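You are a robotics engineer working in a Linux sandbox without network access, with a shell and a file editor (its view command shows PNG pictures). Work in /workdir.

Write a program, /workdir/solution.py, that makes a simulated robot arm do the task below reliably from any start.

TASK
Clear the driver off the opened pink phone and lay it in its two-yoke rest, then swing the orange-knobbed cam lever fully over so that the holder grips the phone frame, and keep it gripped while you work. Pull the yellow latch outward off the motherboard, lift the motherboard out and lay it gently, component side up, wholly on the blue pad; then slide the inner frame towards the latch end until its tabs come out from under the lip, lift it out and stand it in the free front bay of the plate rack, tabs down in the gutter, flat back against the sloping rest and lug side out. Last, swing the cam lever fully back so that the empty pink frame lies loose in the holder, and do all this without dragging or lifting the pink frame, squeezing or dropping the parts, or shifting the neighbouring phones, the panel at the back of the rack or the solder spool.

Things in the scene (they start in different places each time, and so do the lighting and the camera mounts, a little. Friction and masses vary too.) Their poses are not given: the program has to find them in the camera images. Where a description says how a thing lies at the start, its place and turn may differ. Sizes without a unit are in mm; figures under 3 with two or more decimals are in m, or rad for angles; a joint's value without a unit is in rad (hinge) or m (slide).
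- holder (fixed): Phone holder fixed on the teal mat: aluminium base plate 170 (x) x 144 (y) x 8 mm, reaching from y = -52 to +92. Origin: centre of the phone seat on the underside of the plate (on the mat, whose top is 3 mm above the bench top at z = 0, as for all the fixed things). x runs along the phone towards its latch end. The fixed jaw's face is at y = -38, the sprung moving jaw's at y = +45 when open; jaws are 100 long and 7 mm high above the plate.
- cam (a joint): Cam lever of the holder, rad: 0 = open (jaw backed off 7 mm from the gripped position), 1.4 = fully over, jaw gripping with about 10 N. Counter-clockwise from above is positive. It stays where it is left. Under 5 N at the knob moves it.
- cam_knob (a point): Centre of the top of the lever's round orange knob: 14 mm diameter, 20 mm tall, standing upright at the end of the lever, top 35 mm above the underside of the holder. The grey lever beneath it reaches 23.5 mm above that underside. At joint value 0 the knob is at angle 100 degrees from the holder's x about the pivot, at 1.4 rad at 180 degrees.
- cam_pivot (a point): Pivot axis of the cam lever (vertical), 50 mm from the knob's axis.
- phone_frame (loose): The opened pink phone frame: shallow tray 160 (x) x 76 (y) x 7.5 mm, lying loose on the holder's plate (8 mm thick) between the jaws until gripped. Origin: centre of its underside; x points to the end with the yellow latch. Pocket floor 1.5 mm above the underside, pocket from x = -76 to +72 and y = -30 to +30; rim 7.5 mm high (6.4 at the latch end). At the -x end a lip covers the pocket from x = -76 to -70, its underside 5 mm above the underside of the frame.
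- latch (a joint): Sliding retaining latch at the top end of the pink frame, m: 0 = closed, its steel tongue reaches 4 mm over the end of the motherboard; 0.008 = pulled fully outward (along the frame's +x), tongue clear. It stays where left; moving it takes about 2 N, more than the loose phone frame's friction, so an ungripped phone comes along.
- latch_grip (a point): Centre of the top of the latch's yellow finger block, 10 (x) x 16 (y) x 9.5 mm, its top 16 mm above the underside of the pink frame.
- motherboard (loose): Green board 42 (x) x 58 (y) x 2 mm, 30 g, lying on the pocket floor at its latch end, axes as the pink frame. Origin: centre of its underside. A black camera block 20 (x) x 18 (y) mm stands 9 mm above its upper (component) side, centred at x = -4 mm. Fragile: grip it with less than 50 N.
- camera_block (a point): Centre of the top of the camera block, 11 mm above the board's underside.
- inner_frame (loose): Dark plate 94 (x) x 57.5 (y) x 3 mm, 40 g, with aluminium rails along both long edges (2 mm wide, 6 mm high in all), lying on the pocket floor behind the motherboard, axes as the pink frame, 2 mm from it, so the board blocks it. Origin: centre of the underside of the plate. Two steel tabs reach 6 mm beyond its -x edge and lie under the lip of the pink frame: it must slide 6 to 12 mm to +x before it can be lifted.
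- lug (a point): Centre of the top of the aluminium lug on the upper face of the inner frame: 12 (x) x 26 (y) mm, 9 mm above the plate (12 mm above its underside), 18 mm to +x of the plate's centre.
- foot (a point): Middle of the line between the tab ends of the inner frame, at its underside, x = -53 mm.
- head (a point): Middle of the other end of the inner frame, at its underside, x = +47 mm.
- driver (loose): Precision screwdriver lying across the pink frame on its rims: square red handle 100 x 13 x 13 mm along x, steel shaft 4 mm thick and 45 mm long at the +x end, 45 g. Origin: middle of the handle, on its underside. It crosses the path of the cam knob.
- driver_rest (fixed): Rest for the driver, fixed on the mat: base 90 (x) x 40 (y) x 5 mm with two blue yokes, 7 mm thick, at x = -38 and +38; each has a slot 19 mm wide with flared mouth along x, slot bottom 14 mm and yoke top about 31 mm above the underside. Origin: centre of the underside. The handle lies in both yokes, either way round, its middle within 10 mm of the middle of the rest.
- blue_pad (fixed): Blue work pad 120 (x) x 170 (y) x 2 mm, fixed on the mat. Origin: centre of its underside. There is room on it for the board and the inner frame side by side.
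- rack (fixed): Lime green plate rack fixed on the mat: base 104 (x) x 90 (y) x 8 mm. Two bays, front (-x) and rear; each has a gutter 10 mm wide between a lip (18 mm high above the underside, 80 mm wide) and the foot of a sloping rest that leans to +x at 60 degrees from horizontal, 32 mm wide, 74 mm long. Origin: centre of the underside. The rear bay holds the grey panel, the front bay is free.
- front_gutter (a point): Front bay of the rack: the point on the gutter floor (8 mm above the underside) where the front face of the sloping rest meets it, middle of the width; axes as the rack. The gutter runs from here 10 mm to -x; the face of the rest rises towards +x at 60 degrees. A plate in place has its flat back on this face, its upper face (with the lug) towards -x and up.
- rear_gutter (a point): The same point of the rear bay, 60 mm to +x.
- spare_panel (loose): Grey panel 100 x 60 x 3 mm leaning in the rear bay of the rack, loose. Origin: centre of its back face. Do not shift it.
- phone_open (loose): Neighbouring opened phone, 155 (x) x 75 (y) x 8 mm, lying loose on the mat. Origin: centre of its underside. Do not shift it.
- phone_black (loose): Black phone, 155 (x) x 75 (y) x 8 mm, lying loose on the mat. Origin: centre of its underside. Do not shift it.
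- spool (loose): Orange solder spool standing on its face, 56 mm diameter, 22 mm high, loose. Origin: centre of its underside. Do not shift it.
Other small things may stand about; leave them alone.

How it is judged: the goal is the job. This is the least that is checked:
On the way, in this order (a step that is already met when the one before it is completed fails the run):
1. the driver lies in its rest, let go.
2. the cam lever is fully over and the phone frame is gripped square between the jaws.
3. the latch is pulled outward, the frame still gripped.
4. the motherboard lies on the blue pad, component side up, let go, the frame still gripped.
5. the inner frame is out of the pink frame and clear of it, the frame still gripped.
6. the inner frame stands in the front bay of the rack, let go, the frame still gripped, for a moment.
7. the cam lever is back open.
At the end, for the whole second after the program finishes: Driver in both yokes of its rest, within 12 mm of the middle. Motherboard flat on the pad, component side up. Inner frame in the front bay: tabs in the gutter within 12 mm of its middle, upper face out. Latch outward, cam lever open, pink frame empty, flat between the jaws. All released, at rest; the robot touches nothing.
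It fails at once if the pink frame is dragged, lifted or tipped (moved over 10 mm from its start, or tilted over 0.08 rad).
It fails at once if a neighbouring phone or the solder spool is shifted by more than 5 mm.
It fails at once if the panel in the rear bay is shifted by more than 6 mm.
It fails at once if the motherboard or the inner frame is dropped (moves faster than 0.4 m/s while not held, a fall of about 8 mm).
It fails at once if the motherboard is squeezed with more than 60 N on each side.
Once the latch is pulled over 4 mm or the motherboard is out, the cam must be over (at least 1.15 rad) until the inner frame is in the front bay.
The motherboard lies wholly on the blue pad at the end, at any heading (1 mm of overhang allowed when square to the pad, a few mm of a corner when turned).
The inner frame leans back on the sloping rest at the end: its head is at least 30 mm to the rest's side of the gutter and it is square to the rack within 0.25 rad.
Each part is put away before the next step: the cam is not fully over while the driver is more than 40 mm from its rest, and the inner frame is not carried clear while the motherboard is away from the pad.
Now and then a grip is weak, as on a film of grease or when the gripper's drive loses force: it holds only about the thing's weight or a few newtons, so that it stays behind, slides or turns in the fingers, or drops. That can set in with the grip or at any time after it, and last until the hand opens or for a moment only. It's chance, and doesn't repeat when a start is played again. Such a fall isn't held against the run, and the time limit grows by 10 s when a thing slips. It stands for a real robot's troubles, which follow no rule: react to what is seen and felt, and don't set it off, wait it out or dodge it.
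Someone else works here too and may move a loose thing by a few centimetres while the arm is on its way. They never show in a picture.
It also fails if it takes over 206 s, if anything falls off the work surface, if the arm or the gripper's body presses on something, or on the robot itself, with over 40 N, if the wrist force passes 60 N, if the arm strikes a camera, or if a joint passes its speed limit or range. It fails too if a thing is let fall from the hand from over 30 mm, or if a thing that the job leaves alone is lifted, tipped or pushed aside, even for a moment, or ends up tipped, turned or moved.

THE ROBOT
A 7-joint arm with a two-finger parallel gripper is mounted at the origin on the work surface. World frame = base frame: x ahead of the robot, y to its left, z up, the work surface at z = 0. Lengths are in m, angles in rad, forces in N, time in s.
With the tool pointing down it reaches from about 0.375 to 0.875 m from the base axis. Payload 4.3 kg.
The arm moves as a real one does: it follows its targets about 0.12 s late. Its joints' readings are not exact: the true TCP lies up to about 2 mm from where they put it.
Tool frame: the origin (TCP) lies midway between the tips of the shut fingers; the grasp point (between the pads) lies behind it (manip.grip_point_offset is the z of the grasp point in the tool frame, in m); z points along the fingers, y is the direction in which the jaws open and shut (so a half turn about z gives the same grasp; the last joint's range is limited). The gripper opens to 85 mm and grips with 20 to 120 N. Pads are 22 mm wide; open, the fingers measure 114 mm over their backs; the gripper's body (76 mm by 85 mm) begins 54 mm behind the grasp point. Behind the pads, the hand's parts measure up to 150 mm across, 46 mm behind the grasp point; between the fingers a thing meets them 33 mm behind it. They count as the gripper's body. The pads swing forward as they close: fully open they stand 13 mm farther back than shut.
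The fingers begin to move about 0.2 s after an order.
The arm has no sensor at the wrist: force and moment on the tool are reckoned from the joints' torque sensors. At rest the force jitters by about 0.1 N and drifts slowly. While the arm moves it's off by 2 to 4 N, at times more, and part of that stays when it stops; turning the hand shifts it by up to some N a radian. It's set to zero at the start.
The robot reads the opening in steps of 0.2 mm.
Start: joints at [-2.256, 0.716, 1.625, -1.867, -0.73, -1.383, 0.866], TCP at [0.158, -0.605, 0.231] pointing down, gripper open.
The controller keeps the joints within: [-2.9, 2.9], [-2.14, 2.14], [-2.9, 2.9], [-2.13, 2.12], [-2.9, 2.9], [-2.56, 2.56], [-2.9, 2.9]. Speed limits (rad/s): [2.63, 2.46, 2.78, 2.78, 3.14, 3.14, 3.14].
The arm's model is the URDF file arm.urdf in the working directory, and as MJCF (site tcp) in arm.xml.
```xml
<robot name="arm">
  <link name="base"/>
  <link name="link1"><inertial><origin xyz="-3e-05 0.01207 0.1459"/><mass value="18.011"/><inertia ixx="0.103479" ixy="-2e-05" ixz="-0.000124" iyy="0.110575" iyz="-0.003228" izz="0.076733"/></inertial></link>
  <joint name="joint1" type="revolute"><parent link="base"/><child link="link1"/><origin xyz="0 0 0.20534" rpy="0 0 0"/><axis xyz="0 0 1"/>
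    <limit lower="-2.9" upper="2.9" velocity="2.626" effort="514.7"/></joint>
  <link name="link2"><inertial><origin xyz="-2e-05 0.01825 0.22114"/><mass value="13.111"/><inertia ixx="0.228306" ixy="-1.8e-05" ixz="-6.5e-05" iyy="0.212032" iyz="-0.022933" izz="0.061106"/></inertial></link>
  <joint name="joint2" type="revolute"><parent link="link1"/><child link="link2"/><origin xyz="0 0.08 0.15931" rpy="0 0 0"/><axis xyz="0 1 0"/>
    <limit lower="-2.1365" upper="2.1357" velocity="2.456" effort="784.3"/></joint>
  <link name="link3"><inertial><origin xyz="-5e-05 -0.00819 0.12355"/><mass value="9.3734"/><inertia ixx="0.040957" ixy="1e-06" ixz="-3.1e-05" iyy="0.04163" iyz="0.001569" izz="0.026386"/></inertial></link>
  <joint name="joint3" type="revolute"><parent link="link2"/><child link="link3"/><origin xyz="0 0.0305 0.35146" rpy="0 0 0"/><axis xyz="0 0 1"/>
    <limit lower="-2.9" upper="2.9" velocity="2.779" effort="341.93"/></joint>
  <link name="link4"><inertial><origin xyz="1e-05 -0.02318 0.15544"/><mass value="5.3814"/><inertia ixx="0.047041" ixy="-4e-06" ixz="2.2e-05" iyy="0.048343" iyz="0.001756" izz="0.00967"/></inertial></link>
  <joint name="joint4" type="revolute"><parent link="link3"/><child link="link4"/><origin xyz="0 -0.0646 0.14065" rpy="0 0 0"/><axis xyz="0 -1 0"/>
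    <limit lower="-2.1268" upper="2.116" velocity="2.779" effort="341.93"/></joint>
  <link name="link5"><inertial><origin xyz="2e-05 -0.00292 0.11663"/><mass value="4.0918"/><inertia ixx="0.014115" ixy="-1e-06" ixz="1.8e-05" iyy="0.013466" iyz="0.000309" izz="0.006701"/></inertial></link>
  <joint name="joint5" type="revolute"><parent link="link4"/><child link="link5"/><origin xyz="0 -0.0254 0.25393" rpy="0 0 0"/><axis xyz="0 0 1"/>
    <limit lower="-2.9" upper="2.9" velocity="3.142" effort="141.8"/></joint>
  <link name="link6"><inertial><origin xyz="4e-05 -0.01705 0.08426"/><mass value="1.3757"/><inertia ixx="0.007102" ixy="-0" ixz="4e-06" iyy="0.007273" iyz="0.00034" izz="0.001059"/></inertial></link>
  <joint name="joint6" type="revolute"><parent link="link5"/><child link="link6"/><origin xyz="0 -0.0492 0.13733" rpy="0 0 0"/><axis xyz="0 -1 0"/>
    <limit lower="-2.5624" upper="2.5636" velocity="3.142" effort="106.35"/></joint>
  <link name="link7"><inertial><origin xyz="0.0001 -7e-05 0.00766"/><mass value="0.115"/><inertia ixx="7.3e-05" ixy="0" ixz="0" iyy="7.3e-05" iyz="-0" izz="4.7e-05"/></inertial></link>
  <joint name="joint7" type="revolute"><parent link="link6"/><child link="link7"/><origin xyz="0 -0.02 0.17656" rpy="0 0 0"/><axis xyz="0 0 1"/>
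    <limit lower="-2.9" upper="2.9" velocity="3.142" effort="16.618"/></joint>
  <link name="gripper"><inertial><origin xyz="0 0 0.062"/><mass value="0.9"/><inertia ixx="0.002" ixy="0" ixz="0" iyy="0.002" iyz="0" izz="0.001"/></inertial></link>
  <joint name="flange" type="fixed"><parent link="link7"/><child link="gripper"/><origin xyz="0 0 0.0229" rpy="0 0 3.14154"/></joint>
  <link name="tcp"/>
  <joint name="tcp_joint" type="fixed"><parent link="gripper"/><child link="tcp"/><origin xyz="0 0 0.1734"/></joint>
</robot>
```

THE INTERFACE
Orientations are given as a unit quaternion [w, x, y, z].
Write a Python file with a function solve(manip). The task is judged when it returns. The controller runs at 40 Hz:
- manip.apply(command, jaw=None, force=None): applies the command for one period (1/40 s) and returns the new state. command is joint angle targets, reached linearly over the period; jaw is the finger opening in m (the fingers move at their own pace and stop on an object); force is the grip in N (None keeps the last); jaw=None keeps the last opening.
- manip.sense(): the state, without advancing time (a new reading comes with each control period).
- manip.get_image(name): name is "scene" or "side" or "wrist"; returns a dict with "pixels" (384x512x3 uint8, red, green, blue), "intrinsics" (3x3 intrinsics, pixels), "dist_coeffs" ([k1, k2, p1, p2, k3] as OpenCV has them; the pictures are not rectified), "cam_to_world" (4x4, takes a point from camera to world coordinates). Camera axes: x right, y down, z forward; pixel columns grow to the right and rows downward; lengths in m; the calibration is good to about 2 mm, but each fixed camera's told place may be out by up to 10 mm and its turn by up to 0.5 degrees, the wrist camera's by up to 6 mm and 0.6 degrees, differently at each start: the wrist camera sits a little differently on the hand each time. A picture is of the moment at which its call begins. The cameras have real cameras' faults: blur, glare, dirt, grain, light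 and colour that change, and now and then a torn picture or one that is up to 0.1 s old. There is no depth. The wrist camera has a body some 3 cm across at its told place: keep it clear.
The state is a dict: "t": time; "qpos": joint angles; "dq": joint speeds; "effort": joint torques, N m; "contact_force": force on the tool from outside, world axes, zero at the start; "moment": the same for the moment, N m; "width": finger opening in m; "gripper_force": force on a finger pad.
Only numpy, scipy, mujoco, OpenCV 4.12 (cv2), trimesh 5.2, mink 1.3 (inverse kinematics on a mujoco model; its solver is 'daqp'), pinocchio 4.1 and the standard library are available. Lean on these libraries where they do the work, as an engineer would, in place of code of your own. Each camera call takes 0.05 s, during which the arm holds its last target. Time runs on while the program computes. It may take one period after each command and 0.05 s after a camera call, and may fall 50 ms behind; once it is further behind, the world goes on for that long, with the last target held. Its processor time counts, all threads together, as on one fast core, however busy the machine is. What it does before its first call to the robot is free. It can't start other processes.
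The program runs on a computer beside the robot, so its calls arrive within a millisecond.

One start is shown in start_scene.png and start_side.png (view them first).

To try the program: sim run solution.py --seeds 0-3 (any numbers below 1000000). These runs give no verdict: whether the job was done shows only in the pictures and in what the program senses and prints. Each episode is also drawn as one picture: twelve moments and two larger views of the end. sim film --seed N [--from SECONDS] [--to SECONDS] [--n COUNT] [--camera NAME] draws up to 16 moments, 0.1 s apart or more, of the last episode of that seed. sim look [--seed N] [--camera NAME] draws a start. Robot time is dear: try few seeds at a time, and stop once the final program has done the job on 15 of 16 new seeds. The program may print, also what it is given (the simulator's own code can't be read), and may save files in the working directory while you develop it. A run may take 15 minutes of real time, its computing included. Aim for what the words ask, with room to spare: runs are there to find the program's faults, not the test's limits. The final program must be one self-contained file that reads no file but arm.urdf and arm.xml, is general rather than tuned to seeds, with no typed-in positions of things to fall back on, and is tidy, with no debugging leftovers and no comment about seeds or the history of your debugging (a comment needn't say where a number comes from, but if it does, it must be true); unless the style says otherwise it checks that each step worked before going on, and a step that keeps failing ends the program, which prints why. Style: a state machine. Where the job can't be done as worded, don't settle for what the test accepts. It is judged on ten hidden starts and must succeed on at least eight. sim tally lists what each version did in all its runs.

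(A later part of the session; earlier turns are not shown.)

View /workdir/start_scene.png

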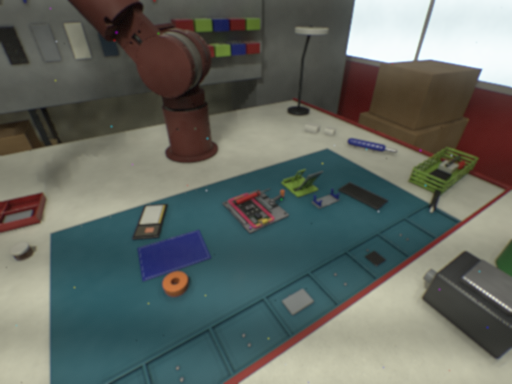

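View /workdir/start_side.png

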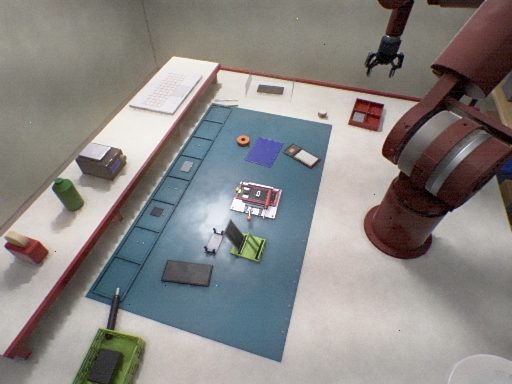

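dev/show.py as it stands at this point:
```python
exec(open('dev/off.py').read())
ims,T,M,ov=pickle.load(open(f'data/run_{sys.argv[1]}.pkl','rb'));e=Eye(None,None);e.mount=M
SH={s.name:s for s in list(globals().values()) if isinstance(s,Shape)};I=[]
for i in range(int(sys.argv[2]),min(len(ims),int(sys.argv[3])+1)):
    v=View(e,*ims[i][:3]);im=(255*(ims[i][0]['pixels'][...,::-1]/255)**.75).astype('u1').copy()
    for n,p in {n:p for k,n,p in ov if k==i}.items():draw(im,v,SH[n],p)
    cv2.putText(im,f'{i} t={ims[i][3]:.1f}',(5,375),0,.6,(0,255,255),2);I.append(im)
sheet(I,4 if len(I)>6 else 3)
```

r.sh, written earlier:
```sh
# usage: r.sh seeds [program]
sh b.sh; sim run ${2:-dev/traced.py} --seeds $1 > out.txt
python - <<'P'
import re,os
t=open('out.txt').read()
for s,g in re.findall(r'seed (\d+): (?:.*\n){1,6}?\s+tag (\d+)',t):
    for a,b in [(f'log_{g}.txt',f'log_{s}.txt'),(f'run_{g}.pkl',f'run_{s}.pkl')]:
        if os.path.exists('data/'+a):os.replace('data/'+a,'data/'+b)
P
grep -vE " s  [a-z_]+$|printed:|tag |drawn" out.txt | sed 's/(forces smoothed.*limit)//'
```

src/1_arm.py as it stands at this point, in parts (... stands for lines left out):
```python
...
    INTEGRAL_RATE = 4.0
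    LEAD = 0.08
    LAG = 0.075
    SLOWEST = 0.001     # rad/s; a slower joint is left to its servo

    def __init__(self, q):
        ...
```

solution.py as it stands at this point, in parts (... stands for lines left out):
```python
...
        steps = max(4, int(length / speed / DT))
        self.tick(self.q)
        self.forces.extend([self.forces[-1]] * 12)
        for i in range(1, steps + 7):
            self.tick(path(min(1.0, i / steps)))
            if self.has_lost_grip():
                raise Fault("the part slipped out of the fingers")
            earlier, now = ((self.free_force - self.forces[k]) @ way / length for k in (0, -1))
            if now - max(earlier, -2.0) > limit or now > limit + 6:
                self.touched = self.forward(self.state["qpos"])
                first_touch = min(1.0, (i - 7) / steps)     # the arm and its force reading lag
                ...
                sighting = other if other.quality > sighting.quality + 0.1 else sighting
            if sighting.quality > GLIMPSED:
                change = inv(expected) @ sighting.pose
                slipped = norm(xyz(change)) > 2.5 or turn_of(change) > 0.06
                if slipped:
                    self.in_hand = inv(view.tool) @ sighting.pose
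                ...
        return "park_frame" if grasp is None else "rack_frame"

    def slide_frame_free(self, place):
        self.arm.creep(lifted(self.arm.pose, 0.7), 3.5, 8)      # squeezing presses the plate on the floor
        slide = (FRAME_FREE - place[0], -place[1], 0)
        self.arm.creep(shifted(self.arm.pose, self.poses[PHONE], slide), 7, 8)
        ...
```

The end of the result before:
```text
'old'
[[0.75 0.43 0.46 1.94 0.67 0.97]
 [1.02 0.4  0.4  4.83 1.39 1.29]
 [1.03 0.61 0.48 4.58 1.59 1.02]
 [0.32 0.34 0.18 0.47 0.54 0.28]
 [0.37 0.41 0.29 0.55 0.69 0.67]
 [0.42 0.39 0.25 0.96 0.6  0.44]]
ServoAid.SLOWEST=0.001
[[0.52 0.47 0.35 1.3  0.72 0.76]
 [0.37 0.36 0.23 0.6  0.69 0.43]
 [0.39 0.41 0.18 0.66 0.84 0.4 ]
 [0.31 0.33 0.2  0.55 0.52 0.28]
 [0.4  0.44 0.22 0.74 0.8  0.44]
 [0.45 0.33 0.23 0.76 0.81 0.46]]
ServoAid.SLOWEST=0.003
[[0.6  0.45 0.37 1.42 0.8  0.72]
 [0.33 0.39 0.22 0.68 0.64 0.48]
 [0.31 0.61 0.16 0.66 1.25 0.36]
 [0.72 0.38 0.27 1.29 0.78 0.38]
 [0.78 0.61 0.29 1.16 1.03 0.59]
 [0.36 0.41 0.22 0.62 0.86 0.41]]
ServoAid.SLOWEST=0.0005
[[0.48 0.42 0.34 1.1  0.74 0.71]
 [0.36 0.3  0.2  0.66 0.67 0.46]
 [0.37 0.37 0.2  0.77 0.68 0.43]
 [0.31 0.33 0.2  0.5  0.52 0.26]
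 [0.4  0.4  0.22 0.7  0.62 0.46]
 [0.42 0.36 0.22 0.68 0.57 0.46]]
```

```bash
cd /workdir; python - <<'E'
exec(open('dev/ed.py').read())
edit(A,("SLOWEST = 0.001     #","SLOWEST = 0.0005    #"),
("            if now - max(earlier, -2.0) > limit or now > limit + 6:","            strained = norm(self.forces[-1] - self.free_force) > most\n            if now - max(earlier, -2.0) > limit or now > limit + 6 or strained:"),
("        for i in range(1, steps + 7):","        most = max(22.0, norm(self.forces[-1] - self.free_force) + 10)      # in any direction\n        for i in range(1, steps + 7):"))
edit(J,("lifted(self.arm.pose, 0.7), 3.5, 8) ","lifted(self.arm.pose, 1.2), 3.5, 8) "),
("slipped = norm(xyz(change)) > 2.5 or turn_of(change) > 0.06","slipped = norm(xyz(change)) > 3 or turn_of(change) > (0.12 if self.load is BOARD else 0.07)"))
E
sh r.sh 1,4,12,30; for s in 1 4 12 30; do echo == $s; grep -E "creep|inhand|FAULT|see .* inner" data/log_$s.txt | sed -E 's/left \[[^]]*\]//' | cut -c1-150; done;  python dev/show.py 30 24 29
```

View /workdir/m.png

```text
seed 1: ran (124.17 s, 3.79 s of it while the program computed)
  peaks : {'wrist_N': 16.52, 'joint_speed': 0.69}
      84.4 s  pick_frame failed: the inner frame's tabs are still under the lip
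    The job is done.
seed 4: ran (127.82 s, 3.8 s of it while the program computed)
  peaks : {'wrist_N': 14.99, 'joint_speed': 0.69}
      85.7 s  pick_frame failed: the inner frame's tabs are still under the lip
    The job is done.
seed 12: ran (145.07 s, 3.92 s of it while the program computed)
  peaks : {'wrist_N': 43.21, 'joint_speed': 0.69}
      87.1 s  pick_frame failed: the inner frame's tabs are still under the lip
     100.9 s  pick_frame failed: the part slipped out of the fingers
    The job is done.
seed 30: ran (154.22 s, 4.92 s of it while the program computed)
  peaks : {'wrist_N': 40.99, 'joint_speed': 0.69}
      84.8 s  pick_frame failed: the inner frame's tabs are still under the lip
      97.7 s  pick_frame failed: the inner frame's tabs are still under the lip
     110.8 s  pick_frame failed: the inner frame's tabs are still under the lip
    The job is done.
4 run
== 1
  15.9   creep [ 0.  -0.  -8.5] contact  Fmax [-1.82  0.33 19.26] Fend [-1.02 -0.65 -0.05] grip 0.0
  18.5    see 3 inner frame [502.68 -86.    11.72   0.23   0.     0.  ] 0.94
  18.5    see 4 inner frame [502.32 -79.69  11.74   0.23   0.     0.  ] 0.914
  18.5    see 5 inner frame [508.89 -78.9   11.72   0.23   0.     0.  ] 0.957
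  28.2   creep [ -0.  -0. -14.]   Fmax [-0.17  1.66  0.27] Fend [0.56 1.11 0.11] grip 0.0
  29.8   creep [ 0.  0. 12.]   Fmax [  2.73  -0.07 -16.29] Fend [  1.03  -1.56 -15.48] grip 31.323
  30.0    inhand 10 driver [ 0.32  0.21  0.16  0.   -0.01 -0.  ] 0.791
  33.0    inhand 11 driver [ 0.72  0.15 -0.7   0.   -0.02 -0.  ] 0.843
  35.0   creep [  0.   -0.  -14.5]   Fmax [0.9  0.06 1.43] Fend [ 1.53 -0.27  0.44] grip 31.268
  36.7   creep [ 0.  -0.  -6.5] contact  Fmax [-1.86  2.22 11.74] Fend [-1.62  0.75  2.64] grip 31.595
  37.7   creep [ 0.  0. 12.]   Fmax [ 1.41  0.25 -2.16] Fend [ 1.45  0.49 -2.01] grip 0.0
  44.0   creep [  0.  -0. -13.]   Fmax [ 2.21 -0.51  0.16] Fend [ 1.32 -0.99  0.8 ] grip 0.0
  48.1   creep [ 1.12 -4.36 -0.  ]   Fmax [-8.1  -0.22 -3.94] Fend [-6.58  5.29 -2.07] grip 4.449
  56.4   creep [  0.  -0. -13.]   Fmax [0.36 0.08 1.02] Fend [ 0.17 -0.1   0.43] grip 0.0
  59.3   creep [10.07  2.39  0.  ] contact  Fmax [-6.98 -4.    2.54] Fend [-6.84 -4.    2.48] grip 3.752
  66.3   creep [  0.  -0. -14.]   Fmax [-1.19 -0.99 -0.84] Fend [-0.26 -0.96 -0.68] grip 0.0
  68.0   creep [ 0.  0. 12.]   Fmax [-0.33 -1.63 -2.29] Fend [ 0.35 -0.47 -2.06] grip 25.76
  68.2    inhand 21 motherboard [-0.73  0.08  0.19  0.    0.05  0.  ] 0.814
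  71.3    inhand 22 motherboard [-0.76  0.14  0.03 -0.    0.06 -0.  ] 0.814
  72.6   creep [ 0.  -0.  -5.5]   Fmax [-0.27 -0.28  1.44] Fend [-0.12 -0.42  1.4 ] grip 25.758
  74.2   creep [ 0.  -0.  -6.5] contact  Fmax [-0.38  0.82 11.11] Fend [-0.16 -0.38 -0.67] grip 25.791
  75.3   creep [ 0.  0. 12.]   Fmax [ 0.1   0.68 -1.29] Fend [ 0.53  0.75 -1.05] grip 0.0
  78.5    see 24 inner frame [507.01 -85.8   11.56   0.23   0.     0.  ] 1.0
  80.6    see 25 inner frame [505.58 -85.92  11.69   0.23   0.     0.  ] 0.759
  81.9   creep [  0.   0. -14.]   Fmax [-0.59 -1.38  1.38] Fend [-1.08  0.52  0.74] grip 0.0
  82.9   creep [0.  0.  1.2]   Fmax [ 1.75 -1.08 -5.98] Fend [ 1.66 -1.16 -5.98] grip 38.976
  84.3   creep [8.4  1.37 0.  ]   Fmax [-0.26 -0.27 -8.14] Fend [-0.19 -0.25 -7.32] grip 39.241
  84.5    see 26 inner frame [512.08 -85.38  12.81   0.24  -0.    -0.  ] 0.528
  84.5 FAULT pick_frame the inner frame's tabs are still under the lip
  85.1   creep [  0.     0.   -21.13] contact  Fmax [ 2.96  2.33 15.93] Fend [0.25 0.15 0.48] grip 39.241
  86.4   creep [ 0.  0. 15.]   Fmax [-0.98  0.41  1.33] Fend [-0.79  0.65  0.7 ] grip 0.0
  89.2    see 27 inner frame [514.94 -83.97   4.1    0.24   0.     0.  ] 1.0
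  89.4    see 27 inner frame [515.72 -84.53  15.9    0.24   0.     0.  ] 1.0
  89.4    see 27 inner frame [515.41 -84.21  11.25   0.24  -0.01   0.02] 1.0
  92.0    see 28 inner frame [515.06 -83.99  11.14   0.24  -0.01   0.01] 1.0
  92.0    see 28 inner frame [510.6  -84.96  10.84  -2.9    0.    -0.02] 0.617
  92.1    see 29 inner frame [515.61 -84.45  11.57   0.24  -0.01  -0.  ] 1.0
  92.1    see 29 inner frame [511.14 -85.55  11.44  -2.9    0.01   0.01] 0.621
  94.2    see 30 inner frame [515.13 -84.26  12.15   0.24  -0.01   0.  ] 0.813
  95.5   creep [  0.   0. -14.]   Fmax [1.24 1.79 1.08] Fend [-0.36  0.56  0.02] grip 0.0
  97.2   creep [ 0.  0. 12.]   Fmax [ -2.1    0.01 -12.97] Fend [ -1.88  -0.25 -12.87] grip 39.204
  97.4    inhand 31 inner frame [-0.64  0.11  0.65  0.    0.01  0.  ] 0.642
 101.3    inhand 32 inner frame [-0.34 -0.16  0.47  0.    0.01  0.  ] 0.842
 103.2   creep [  0.   -0.  -11.5]   Fmax [ 0.26 -2.33  0.68] Fend [ 0.7  -0.1   1.03] grip 39.269
 104.7   creep [ 0.  -0.  -6.5] contact  Fmax [ 1.19 -0.97  2.94] Fend [-0.32 -0.29 -0.87] grip 39.273
 105.1   creep [0.  0.  0.7]   Fmax [-0.86 -0.06 -0.2 ] Fend [-0.86 -0.06 -0.2 ] grip 39.272
 107.0   creep [ 5.98 -0.49  0.  ] contact  Fmax [-4.18  1.57  0.98] Fend [-1.48  0.28 -0.6 ] grip 39.272
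 108.4   creep [-7.97  0.66 10.  ]   Fmax [ 2.41 -2.2   0.58] Fend [ 1.01 -0.75  0.71] grip 0.0
 109.4    see 33 inner frame [402.9  297.44  57.56  -0.07  -1.04  -0.  ] 0.888
 114.4   creep [ -0.  -0. -13.]   Fmax [ 0.78 -1.65  2.81] Fend [ 0.84 -1.63  2.37] grip 0.0
 118.6   creep [4.16 1.72 0.  ]   Fmax [-2.86 -5.57 -0.55] Fend [-3.   -5.43 -0.35] grip 3.018
== 4
  15.6   creep [ 0.  -0.  -8.5] contact  Fmax [-1.02  0.06 16.37] Fend [ 0.78 -0.76 -0.08] grip 0.0
  18.2    see 3 inner frame [511.63  94.16  11.6   -0.16   0.     0.  ] 0.871
  18.2    see 4 inner frame [511.76  92.37  11.6   -0.16   0.     0.  ] 0.828
  18.2    see 5 inner frame [509.96  91.9   11.59  -0.17   0.     0.  ] 0.793
  28.8   creep [  0.  -0. -14.]   Fmax [ 0.29 -3.1  -1.36] Fend [-0.24 -2.33 -1.  ] grip 0.0
  30.5   creep [ 0.  0. 12.]   Fmax [  2.11   0.83 -17.21] Fend [  1.99   1.08 -17.16] grip 30.99
  30.6    inhand 10 driver [0.01 0.17 0.63 0.   0.02 0.  ] 0.769
  33.9    inhand 11 driver [ 0.39  0.2  -0.08 -0.    0.01 -0.  ] 0.757
  35.8   creep [  0.   -0.  -14.5]   Fmax [ 0.28 -0.79  0.83] Fend [-0.57  0.34  0.52] grip 31.0
  37.5   creep [ 0.  -0.  -6.5] contact  Fmax [ 0.67  1.21 11.1 ] Fend [ 0.99  0.16 -0.71] grip 31.054
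  38.5   creep [ 0.  0. 12.]   Fmax [ 1.07 -1.52  2.03] Fend [ 0.89 -1.09  1.74] grip 0.0
  44.7   creep [  0.  -0. -13.]   Fmax [ 1.16  0.36 -1.02] Fend [0.28 0.44 0.74] grip 0.0
  48.9   creep [-0.63 -4.45 -0.  ]   Fmax [ 1.6   4.98 -1.82] Fend [ 1.67  4.46 -1.96] grip 3.5
  57.4   creep [  0.  -0. -13.]   Fmax [ 0.8  -1.3  -0.04] Fend [ 0.1  -0.4   0.15] grip 0.0
  60.0   creep [10.15 -1.64  0.  ]   Fmax [-6.86  0.84  3.74] Fend [-6.86  0.84  3.74] grip 2.98
  67.0   creep [  0.  -0. -14.]   Fmax [ 1.06 -1.44  0.71] Fend [ 1.06 -1.44  0.71] grip 0.0
  68.7   creep [ 0.  0. 12.]   Fmax [  1.77  -0.47 -15.82] Fend [  1.15   0.17 -14.11] grip 25.769
  68.9    inhand 21 motherboard [-0.3  -0.07  0.23  0.    0.03  0.  ] 0.805
  72.1    inhand 22 motherboard [-0.23 -0.09  0.3   0.    0.02  0.  ] 0.805
  73.4   creep [ 0.  -0.  -5.5]   Fmax [ 1.44 -0.44 -1.09] Fend [ 1.01 -0.32 -0.91] grip 25.77
  75.1   creep [ 0.  -0.  -6.5] contact  Fmax [-1.24  1.47 15.17] Fend [-0.46  0.72  0.27] grip 25.773
  76.1   creep [ 0.  0. 12.]   Fmax [-1.    0.31 -1.95] Fend [-0.45 -0.16 -1.56] grip 0.0
  79.5    see 24 inner frame [510.45  89.7   11.61  -0.16   0.     0.  ] 1.0
  81.9    see 25 inner frame [509.71  89.54  11.65  -0.16   0.     0.  ] 0.694
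  83.2   creep [  0.   0. -14.]   Fmax [ 0.2   0.92 -1.88] Fend [ 0.02  0.4  -1.78] grip 0.0
  84.2   creep [0.  0.  1.2]   Fmax [ 1.21  2.02 -6.65] Fend [ 1.18  2.   -6.55] grip 38.987
  85.6   creep [ 8.3  -1.92  0.  ]   Fmax [ -5.35 -10.13  -4.63] Fend [-5.15 -9.21 -4.12] grip 39.411
  85.8    see 26 inner frame [516.09  89.88  12.91  -0.15  -0.     0.  ] 0.52
  85.8 FAULT pick_frame the inner frame's tabs are still under the lip
  86.8   creep [  0.     0.   -21.18] contact  Fmax [ 7.7   1.32 14.1 ] Fend [ 5.91  9.59 -0.35] grip 39.595
  88.1   creep [ 0.  0. 15.]   Fmax [ 1.12 -1.27  0.49] Fend [ 1.12 -1.27  0.49] grip 0.0
  91.0    see 27 inner frame [517.57  88.17   4.1   -0.16   0.     0.  ] 0.991
  91.2    see 27 inner frame [518.28  87.96  15.91  -0.15   0.     0.  ] 1.0
  91.2    see 27 inner frame [518.12  88.02  11.27  -0.15  -0.01  -0.01] 1.0
  93.7    see 28 inner frame [518.11  88.24  11.96  -0.16  -0.01  -0.  ] 1.0
  93.7    see 28 inner frame [513.45  89.19  11.1    2.99   0.01  -0.02] 0.638
  93.7    see 29 inner frame [518.11  87.93  11.93  -0.15  -0.02  -0.01] 1.0
  93.8    see 29 inner frame [513.52  88.56  11.52   2.99   0.01   0.02] 0.634
  95.9    see 30 inner frame [518.54  87.65  12.41  -0.16  -0.01  -0.01] 0.742
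  97.2   creep [  0.   0. -14.]   Fmax [1.27 1.05 0.12] Fend [ 0.46  0.23 -0.34] grip 0.0
  98.9   creep [ 0.  0. 12.]   Fmax [ -2.53   1.15 -13.08] Fend [ -2.3    0.43 -11.9 ] grip 39.194
  99.1    inhand 31 inner frame [-0.71 -0.02  0.51  0.    0.03  0.  ] 0.67
 103.3    inhand 32 inner frame [-0.03  0.06  0.35  0.    0.01  0.  ] 0.866
 105.2   creep [  0.   -0.  -11.5]   Fmax [0.39 1.23 0.38] Fend [ 0.12  0.86 -0.  ] grip 39.244
 106.7   creep [ 0.  -0.  -6.5] contact  Fmax [ 2.33 -0.71  4.77] Fend [ 0.65 -0.83  0.76] grip 39.249
 107.0   creep [0.  0.  0.7]   Fmax [ 0.1   0.96 -1.06] Fend [ 0.1   0.96 -1.06] grip 39.25
 108.8   creep [5.89 1.13 0.  ] contact  Fmax [-4.74 -0.87  0.94] Fend [-0.98 -0.24 -0.72] grip 39.251
 110.2   creep [-7.86 -1.5  10.  ]   Fmax [ 1.58 -0.41 -0.64] Fend [ 1.34 -0.69 -0.62] grip 0.0
 111.2    see 33 inner frame [ 402.31 -406.69   57.39    0.19   -1.03   -0.  ] 0.922
 117.8   creep [  0.  -0. -13.]   Fmax [-0.11  1.1   0.59] Fend [-0.    0.18  0.25] grip 0.0
 122.0   creep [4.5  0.01 0.  ]   Fmax [-5.07  1.21  4.07] Fend [-5.07  1.21  4.07] grip 3.62
== 12
  15.8   creep [ 0.  -0.  -8.5] contact  Fmax [-1.5   0.76 13.09] Fend [ 0.32  0.   -0.38] grip 0.106
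  18.4    see 3 inner frame [616.09  40.04  11.81  -0.13   0.     0.  ] 0.94
  18.4    see 4 inner frame [617.01  39.28  11.79  -0.13   0.     0.  ] 0.931
  18.4    see 5 inner frame [615.84  38.22  11.8   -0.13   0.     0.  ] 0.94
  30.0   creep [  0.  -0. -14.]   Fmax [-1.43  1.59 -0.33] Fend [-0.59  0.43 -0.99] grip 0.0
  31.7   creep [ 0.  0. 12.]   Fmax [  2.4   -0.37 -13.89] Fend [  1.53  -0.94 -13.62] grip 31.433
  31.8    inhand 10 driver [ 0.45  0.03 -0.03 -0.   -0.01  0.  ] 0.876
  35.3    inhand 11 driver [ 0.73  0.01 -0.52 -0.   -0.02  0.  ] 0.876
  37.3   creep [  0.   -0.  -14.5]   Fmax [0.83 0.65 2.74] Fend [0.83 0.65 2.74] grip 34.851
  37.9   creep [ 0.  -0.  -6.5] contact  Fmax [-0.28  1.52 13.32] Fend [-0.56 -0.59  2.59] grip 35.182
  39.0   creep [ 0.  0. 12.]   Fmax [-0.45  0.61 -1.58] Fend [-1.49 -0.38  0.13] grip 0.0
  46.4   creep [  0.  -0. -13.]   Fmax [-0.96 -1.93  0.88] Fend [-1.14 -0.79  1.08] grip 0.0
  50.5   creep [-0.44 -4.48 -0.  ]   Fmax [-0.78  0.7  -3.12] Fend [-0.97  0.33 -2.27] grip 2.203
  59.4   creep [  0.  -0. -13.]   Fmax [-2.17  0.84 -0.38] Fend [-1.55  0.12  0.5 ] grip 0.0
  62.2   creep [10.24 -1.21  0.  ] contact  Fmax [-7.34  1.71  2.54] Fend [-5.5   1.85  1.72] grip 3.007
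  69.3   creep [  0.  -0. -14.]   Fmax [-0.24 -2.49 -0.07] Fend [-0.11 -2.04  0.05] grip 0.0
  71.0   creep [ 0.  0. 12.]   Fmax [  0.8   -0.73 -14.47] Fend [  1.56  -0.74 -14.12] grip 25.757
  71.2    inhand 21 motherboard [-0.38 -0.12  0.39  0.    0.04  0.  ] 0.832
  74.6    inhand 22 motherboard [-0.51 -0.19  0.25  0.    0.04  0.  ] 0.814
  75.9   creep [ 0.  -0.  -5.5]   Fmax [-0.48  1.4  -1.11] Fend [-0.32  1.28 -1.2 ] grip 25.758
  77.5   creep [ 0.  -0.  -6.5] contact  Fmax [-1.    0.72 16.45] Fend [0.49 0.27 1.17] grip 25.783
  78.5   creep [ 0.  0. 12.]   Fmax [ 0.07 -1.61 -1.16] Fend [-0.08 -1.04 -0.82] grip 0.0
  82.0    see 24 inner frame [616.41  36.22  11.93  -0.12   0.     0.  ] 1.0
  84.2    see 25 inner frame [615.43  36.18  12.02  -0.12   0.     0.  ] 0.807
  85.5   creep [  0.   0. -14.]   Fmax [-0.67  1.69  2.08] Fend [-0.4   1.15  1.88] grip 0.0
  86.5   creep [0.  0.  1.2]   Fmax [ 0.2   0.05 -0.02] Fend [-0.05  0.05 -0.12] grip 38.733
  87.0   creep [ 8.68 -0.95  0.  ] contact  Fmax [-14.59   3.83  31.79] Fend [-1.81 -3.17 13.2 ] grip 40.04
  87.2    see 26 inner frame [617.18  36.04  13.11  -0.12  -0.     0.  ] 0.571
  87.2 FAULT pick_frame the inner frame's tabs are still under the lip
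  87.5   creep [  0.     0.   -20.58] contact  Fmax [ 3.41 -0.42 -2.93] Fend [ 3.28 -0.24 -2.89] grip 39.815
  88.8   creep [ 0.  0. 15.]   Fmax [ 0.78 -0.51 -2.29] Fend [ 1.23 -0.74 -1.68] grip 0.0
  91.4    see 27 inner frame [616.04  36.92   4.1   -0.11   0.     0.  ] 1.0
  91.5    see 27 inner frame [616.73  36.61  15.91  -0.11   0.     0.  ] 1.0
  91.5    see 27 inner frame [616.55  36.61  11.51  -0.11  -0.01  -0.01] 1.0
  94.2    see 28 inner frame [616.51  36.91  11.56  -0.12  -0.01   0.02] 1.0
  94.2    see 28 inner frame [611.95  37.53  11.22   3.02   0.    -0.03] 0.629
  94.2    see 29 inner frame [616.42  36.17  11.35  -0.11  -0.01  -0.01] 1.0
  94.2    see 29 inner frame [611.95  36.65  11.22   3.03  -0.     0.02] 0.634
  96.5    see 30 inner frame [616.31  36.35  12.59  -0.12  -0.01   0.  ] 0.818
  97.8   creep [  0.   0. -14.]   Fmax [-1.62 -1.8  -2.82] Fend [-1.49 -1.84 -2.8 ] grip 0.0
  98.8   creep [0.  0.  1.2]   Fmax [-0.27  0.03 -0.62] Fend [ 0.31  0.05 -0.21] grip 1.568
 100.2   creep [ 8.52 -1.27  0.  ]   Fmax [-0.23  1.93  0.1 ] Fend [-1.01 -0.55  0.15] grip 1.761
 100.4    see 31 inner frame [626.11  34.99  13.67  -0.11  -0.01   0.  ] 0.641
 100.9 FAULT pick_frame the part slipped out of the fingers
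 102.9   creep [ 0.  0. 15.]   Fmax [1.24 0.65 1.89] Fend [1.07 0.77 1.58] grip 0.0
 105.3    see 32 inner frame [623.7   34.98   4.1   -0.12   0.     0.  ] 1.0
 105.5    see 32 inner frame [624.43  34.73  15.91  -0.12   0.     0.  ] 1.0
 105.5    see 32 inner frame [624.21  34.74  11.47  -0.12  -0.01  -0.01] 1.0
 107.9    see 33 inner frame [624.23  34.95  11.84  -0.13  -0.01   0.02] 1.0
 108.0    see 33 inner frame [619.71  35.49  11.88   3.01   0.01  -0.02] 0.638
 108.0    see 34 inner frame [624.14  34.37  11.53  -0.12  -0.01  -0.01] 1.0
 108.0    see 34 inner frame [619.59  34.93  11.5    3.02   0.     0.01] 0.634
 110.2    see 35 inner frame [624.01  34.48  12.58  -0.13  -0.01   0.  ] 0.856
 111.6   creep [  0.   0. -14.]   Fmax [ 0.77 -1.3   0.98] Fend [ 0.27 -1.07  0.54] grip 0.0
 113.2   creep [ 0.  0. 12.]   Fmax [ -4.05  -0.   -14.88] Fend [ -4.22   1.36 -13.77] grip 39.243
 113.4    inhand 36 inner frame [-0.56 -0.15  0.16  0.    0.01  0.  ] 0.765
 118.7    inhand 37 inner frame [-0.04 -0.17  0.44  0.    0.01  0.  ] 0.848
 120.6   creep [ -0.02   0.02 -11.5 ]   Fmax [2.32 0.07 1.34] Fend [ 1.23 -0.88  1.8 ] grip 39.236
 122.0   creep [-0.02  0.02 -6.5 ] contact  Fmax [2.14 0.76 3.14] Fend [ 0.56  0.01 -1.2 ] grip 39.231
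 122.3   creep [0.  0.  0.7]   Fmax [ 0.32 -0.27  0.42] Fend [ 0.18 -0.26  0.48] grip 39.241
 124.2   creep [5.93 0.9  0.  ] contact  Fmax [-5.48 -0.84 -0.17] Fend [-0.55  0.2  -1.44] grip 39.237
 125.6   creep [-7.91 -1.19 10.  ]   Fmax [ 1.75 -0.01  0.61] Fend [-0.16 -0.18  0.55] grip 0.0
 126.7    see 38 inner frame [ 415.82 -205.28   57.91    0.15   -1.04   -0.  ] 0.914
 135.1   creep [  0.  -0. -13.]   Fmax [-1.65 -1.09 -0.74] Fend [-1.65 -1.09 -0.74] grip 0.0
 139.2   creep [4.49 0.2  0.  ]   Fmax [-5.2   1.59  3.39] Fend [-5.17  0.51  3.12] grip 3.853
== 30
  15.8   creep [ 0.  -0.  -8.5] contact  Fmax [-1.61  0.38 16.28] Fend [ 0.37 -0.8   0.62] grip 0.052
  18.3    see 3 inner frame [611.74   5.83  11.56   0.06   0.     0.  ] 0.922
  18.3    see 4 inner frame [608.96   8.03  11.56   0.06   0.     0.  ] 0.888
  18.3    see 5 inner frame [610.86  10.88  11.56   0.06   0.     0.  ] 0.879
  28.6   creep [  0.  -0. -14.]   Fmax [0.68 0.41 1.29] Fend [ 0.54 -0.59  0.16] grip 0.0
  30.3   creep [ 0.  0. 12.]   Fmax [  0.57  -1.29 -14.38] Fend [  0.5   -0.61 -14.  ] grip 31.382
  30.4    inhand 10 driver [ 0.52 -0.16 -0.   -0.   -0.01  0.  ] 0.825
  33.5    inhand 11 driver [ 0.67 -0.15 -0.35 -0.   -0.01  0.  ] 0.825
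  35.5   creep [  0.    0.  -14.5]   Fmax [-2.04 -2.1   0.18] Fend [-1.35 -0.91  0.89] grip 31.388
  37.1   creep [ 0.   0.  -6.5] contact  Fmax [-1.44  0.74 12.31] Fend [-0.31 -0.41  2.09] grip 31.662
  38.2   creep [ 0.  0. 12.]   Fmax [ 2.14 -1.29  1.19] Fend [ 2.22 -0.82  1.3 ] grip 0.0
  44.8   creep [  0.  -0. -13.]   Fmax [-0.52  1.71 -0.44] Fend [-0.2   0.51 -0.9 ] grip 0.0
  48.9   creep [ 0.39 -4.48 -0.  ]   Fmax [-1.43  1.34  0.92] Fend [-1.4   1.17  0.06] grip 2.276
  57.6   creep [  0.  -0. -13.]   Fmax [ 1.39  0.6  -0.76] Fend [ 1.53  0.4  -0.37] grip 0.0
  60.5   creep [10.22  0.69  0.  ] contact  Fmax [-8.63 -0.26  4.38] Fend [-8.51 -0.28  4.26] grip 3.793
  67.5   creep [  0.  -0. -14.]   Fmax [ 1.28 -0.02 -0.97] Fend [-0.46 -0.51 -1.24] grip 0.0
  69.1   creep [ 0.  0. 12.]   Fmax [  1.17  -0.36 -12.97] Fend [  0.08  -0.19 -12.17] grip 25.991
  69.3    inhand 21 motherboard [-0.13  0.05  0.18 -0.    0.04 -0.  ] 0.856
  72.4    inhand 22 motherboard [-0.23  0.08  0.13 -0.    0.04 -0.  ] 0.848
  73.7   creep [ 0.  -0.  -5.5]   Fmax [1.51 0.37 0.13] Fend [ 0.32  0.31 -0.2 ] grip 25.99
  75.4   creep [ 0.  -0.  -6.5] contact  Fmax [-1.82 -1.6  16.25] Fend [-1.14 -1.87  0.83] grip 25.989
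  76.5   creep [ 0.  0. 12.]   Fmax [ 0.68  1.87 -1.61] Fend [ 0.47  1.87 -1.49] grip 0.0
  79.7    see 24 inner frame [612.42   3.69  11.6    0.07   0.     0.  ] 1.0
  81.9    see 25 inner frame [610.86   3.47  11.63   0.07   0.     0.  ] 0.751
  83.2   creep [  0.   0. -14.]   Fmax [-0.9  -1.98  1.26] Fend [-0.76 -1.29  1.33] grip 0.0
  84.2   creep [0.  0.  1.2]   Fmax [-0.04  0.17 -0.12] Fend [0.05 0.15 0.05] grip 38.776
  84.7   creep [8.26 0.63 0.  ] contact  Fmax [-12.97   4.12  29.04] Fend [-3.27 -5.09 10.68] grip 39.835
  84.9    see 26 inner frame [613.15   3.74  12.76   0.07  -0.    -0.  ] 0.656
  84.9 FAULT pick_frame the inner frame's tabs are still under the lip
  85.2   creep [  0.     0.   -20.25] contact  Fmax [ 3.83 -0.   -3.03] Fend [ 3.83 -0.11 -2.91] grip 39.617
  86.5   creep [ 0.  0. 15.]   Fmax [ 0.51 -1.26 -0.66] Fend [0.39 0.19 0.77] grip 0.0
  89.4    see 27 inner frame [612.26   4.16   4.1    0.07   0.     0.  ] 1.0
  89.7    see 27 inner frame [613.22   3.84  15.91   0.07   0.     0.  ] 1.0
  89.7    see 27 inner frame [612.88   3.89  10.81   0.07  -0.01  -0.01] 1.0
  92.4    see 28 inner frame [612.85   4.22  11.17   0.07  -0.01   0.01] 1.0
  92.4    see 28 inner frame [608.36   3.91  11.14  -3.07   0.    -0.01] 0.651
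  92.4    see 29 inner frame [612.72   3.6   11.05   0.07  -0.01  -0.02] 1.0
  92.5    see 29 inner frame [608.21   3.24  10.9   -3.07   0.     0.02] 0.629
  94.7    see 30 inner frame [612.41   3.77  12.09   0.07  -0.01  -0.  ] 0.766
  96.0   creep [  0.   0. -14.]   Fmax [-1.46 -1.6  -0.47] Fend [-0.52 -1.87 -0.56] grip 0.0
  97.0   creep [0.  0.  1.2]   Fmax [-3.21 -0.54 -6.22] Fend [-3.18 -0.45 -6.16] grip 38.953
  97.5   creep [7.79 0.42 0.  ] contact  Fmax [-8.92  5.95 34.52] Fend [-0.78  8.11 21.6 ] grip 41.337
  97.7    see 31 inner frame [614.86   3.75  13.21   0.07  -0.01  -0.  ] 0.491
  97.7 FAULT pick_frame the inner frame's tabs are still under the lip
  98.1   creep [  0.     0.   -20.81] contact  Fmax [ 1.2  -2.91 -8.83] Fend [ 1.2  -2.73 -8.67] grip 40.389
  99.3   creep [ 0.  0. 15.]   Fmax [ 2.02  1.16 -0.05] Fend [-0.01  0.63  1.93] grip 0.0
 101.8    see 32 inner frame [612.77   3.76   4.09   0.07   0.     0.  ] 1.0
 101.9    see 32 inner frame [613.71   3.44  15.91   0.07   0.     0.  ] 1.0
 101.9    see 32 inner frame [613.42   3.46  11.31   0.07  -0.01  -0.01] 1.0
 104.7    see 33 inner frame [613.31   3.93  10.93   0.07  -0.01   0.01] 1.0
 104.7    see 33 inner frame [608.77   3.67  10.69  -3.07  -0.    -0.02] 0.66
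 104.8    see 34 inner frame [613.26   3.27  11.18   0.07  -0.01  -0.01] 1.0
 104.8    see 34 inner frame [608.67   2.87  10.85  -3.07  -0.     0.02] 0.621
 107.1    see 35 inner frame [612.9    3.49  12.06   0.07  -0.01  -0.  ] 0.759
 108.4   creep [  0.   0. -14.]   Fmax [-1.12  1.23  0.85] Fend [-0.1   0.33  0.42] grip 0.0
 109.4   creep [0.  0.  1.2]   Fmax [ -2.6   -0.93 -12.15] Fend [ -2.6   -0.93 -12.15] grip 39.315
 110.6   creep [7.28 0.8  0.  ]   Fmax [ 3.18 -0.14 -0.76] Fend [ 3.12 -0.18 -0.85] grip 4.285
 110.8    see 36 inner frame [617.8    4.24  13.34   0.07  -0.01  -0.  ] 0.606
 110.8 FAULT pick_frame the inner frame's tabs are still under the lip
 112.0   creep [  0.     0.   -20.78] contact  Fmax [-0.29  0.81 10.35] Fend [-0.95 -0.03  5.91] grip 3.591
 113.3   creep [ 0.  0. 15.]   Fmax [ 0.13  0.39 -1.61] Fend [-0.48  0.76 -1.32] grip 0.0
 115.9    see 37 inner frame [619.64   5.86   4.09   0.07   0.     0.  ] 1.0
 116.1    see 37 inner frame [620.65   5.45  15.91   0.07   0.     0.  ] 1.0
 116.1    see 37 inner frame [620.36   5.53  11.24   0.07  -0.01  -0.01] 1.0
 118.8    see 38 inner frame [620.25   5.88  11.08   0.07  -0.01   0.02] 1.0
 118.8    see 38 inner frame [615.72   5.73  10.49  -3.07  -0.01  -0.03] 0.625
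 118.8    see 39 inner frame [620.17   5.23  11.14   0.07  -0.01  -0.02] 1.0
 118.9    see 39 inner frame [615.62   4.84  10.82  -3.08  -0.     0.03] 0.647
 121.2    see 40 inner frame [619.35   5.45  12.14   0.07  -0.01  -0.  ] 0.729
 122.6   creep [  0.   0. -14.]   Fmax [-2.21 -1.51 -0.44] Fend [-2.11 -1.22 -0.02] grip 0.0
 124.2   creep [ 0.  0. 12.]   Fmax [ 0.08  1.77 -4.89] Fend [ 0.08  1.77 -4.89] grip 39.217
 124.4    inhand 41 inner frame [-0.28  0.08  0.46 -0.    0.01 -0.  ] 0.635
 129.1    inhand 42 inner frame [ 0.22  0.08  0.66 -0.    0.01 -0.  ] 0.852
 130.9   creep [ -0.    0.  -11.5]   Fmax [-0.06  2.17  0.03] Fend [ 0.85  0.55 -0.43] grip 39.243
 132.4   creep [-0.01  0.01 -6.5 ] contact  Fmax [ 2.06 -0.35  4.02] Fend [ 0.56 -0.22  0.26] grip 39.258
 132.8   creep [0.  0.  0.7]   Fmax [-0.7   0.54 -0.19] Fend [-0.35  0.38 -0.28] grip 39.255
 134.7   creep [5.91 1.02 0.  ] contact  Fmax [-4.99  1.48  1.57] Fend [-1.4   0.15 -0.13] grip 39.245
 136.1   creep [-7.88 -1.36 10.  ]   Fmax [-1.04 -0.75  0.6 ] Fend [-0.01 -0.51  0.4 ] grip 0.0
 137.2    see 43 inner frame [ 386.66 -237.56   57.86    0.17   -1.04   -0.  ] 0.905
 144.5   creep [  0.  -0. -13.]   Fmax [ 1.04 -1.43  1.11] Fend [ 1.28 -0.64  0.57] grip 0.0
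 148.6   creep [4.38 1.02 0.  ]   Fmax [-5.99  1.85  6.65] Fend [-5.99  1.85  6.65] grip 3.663
```

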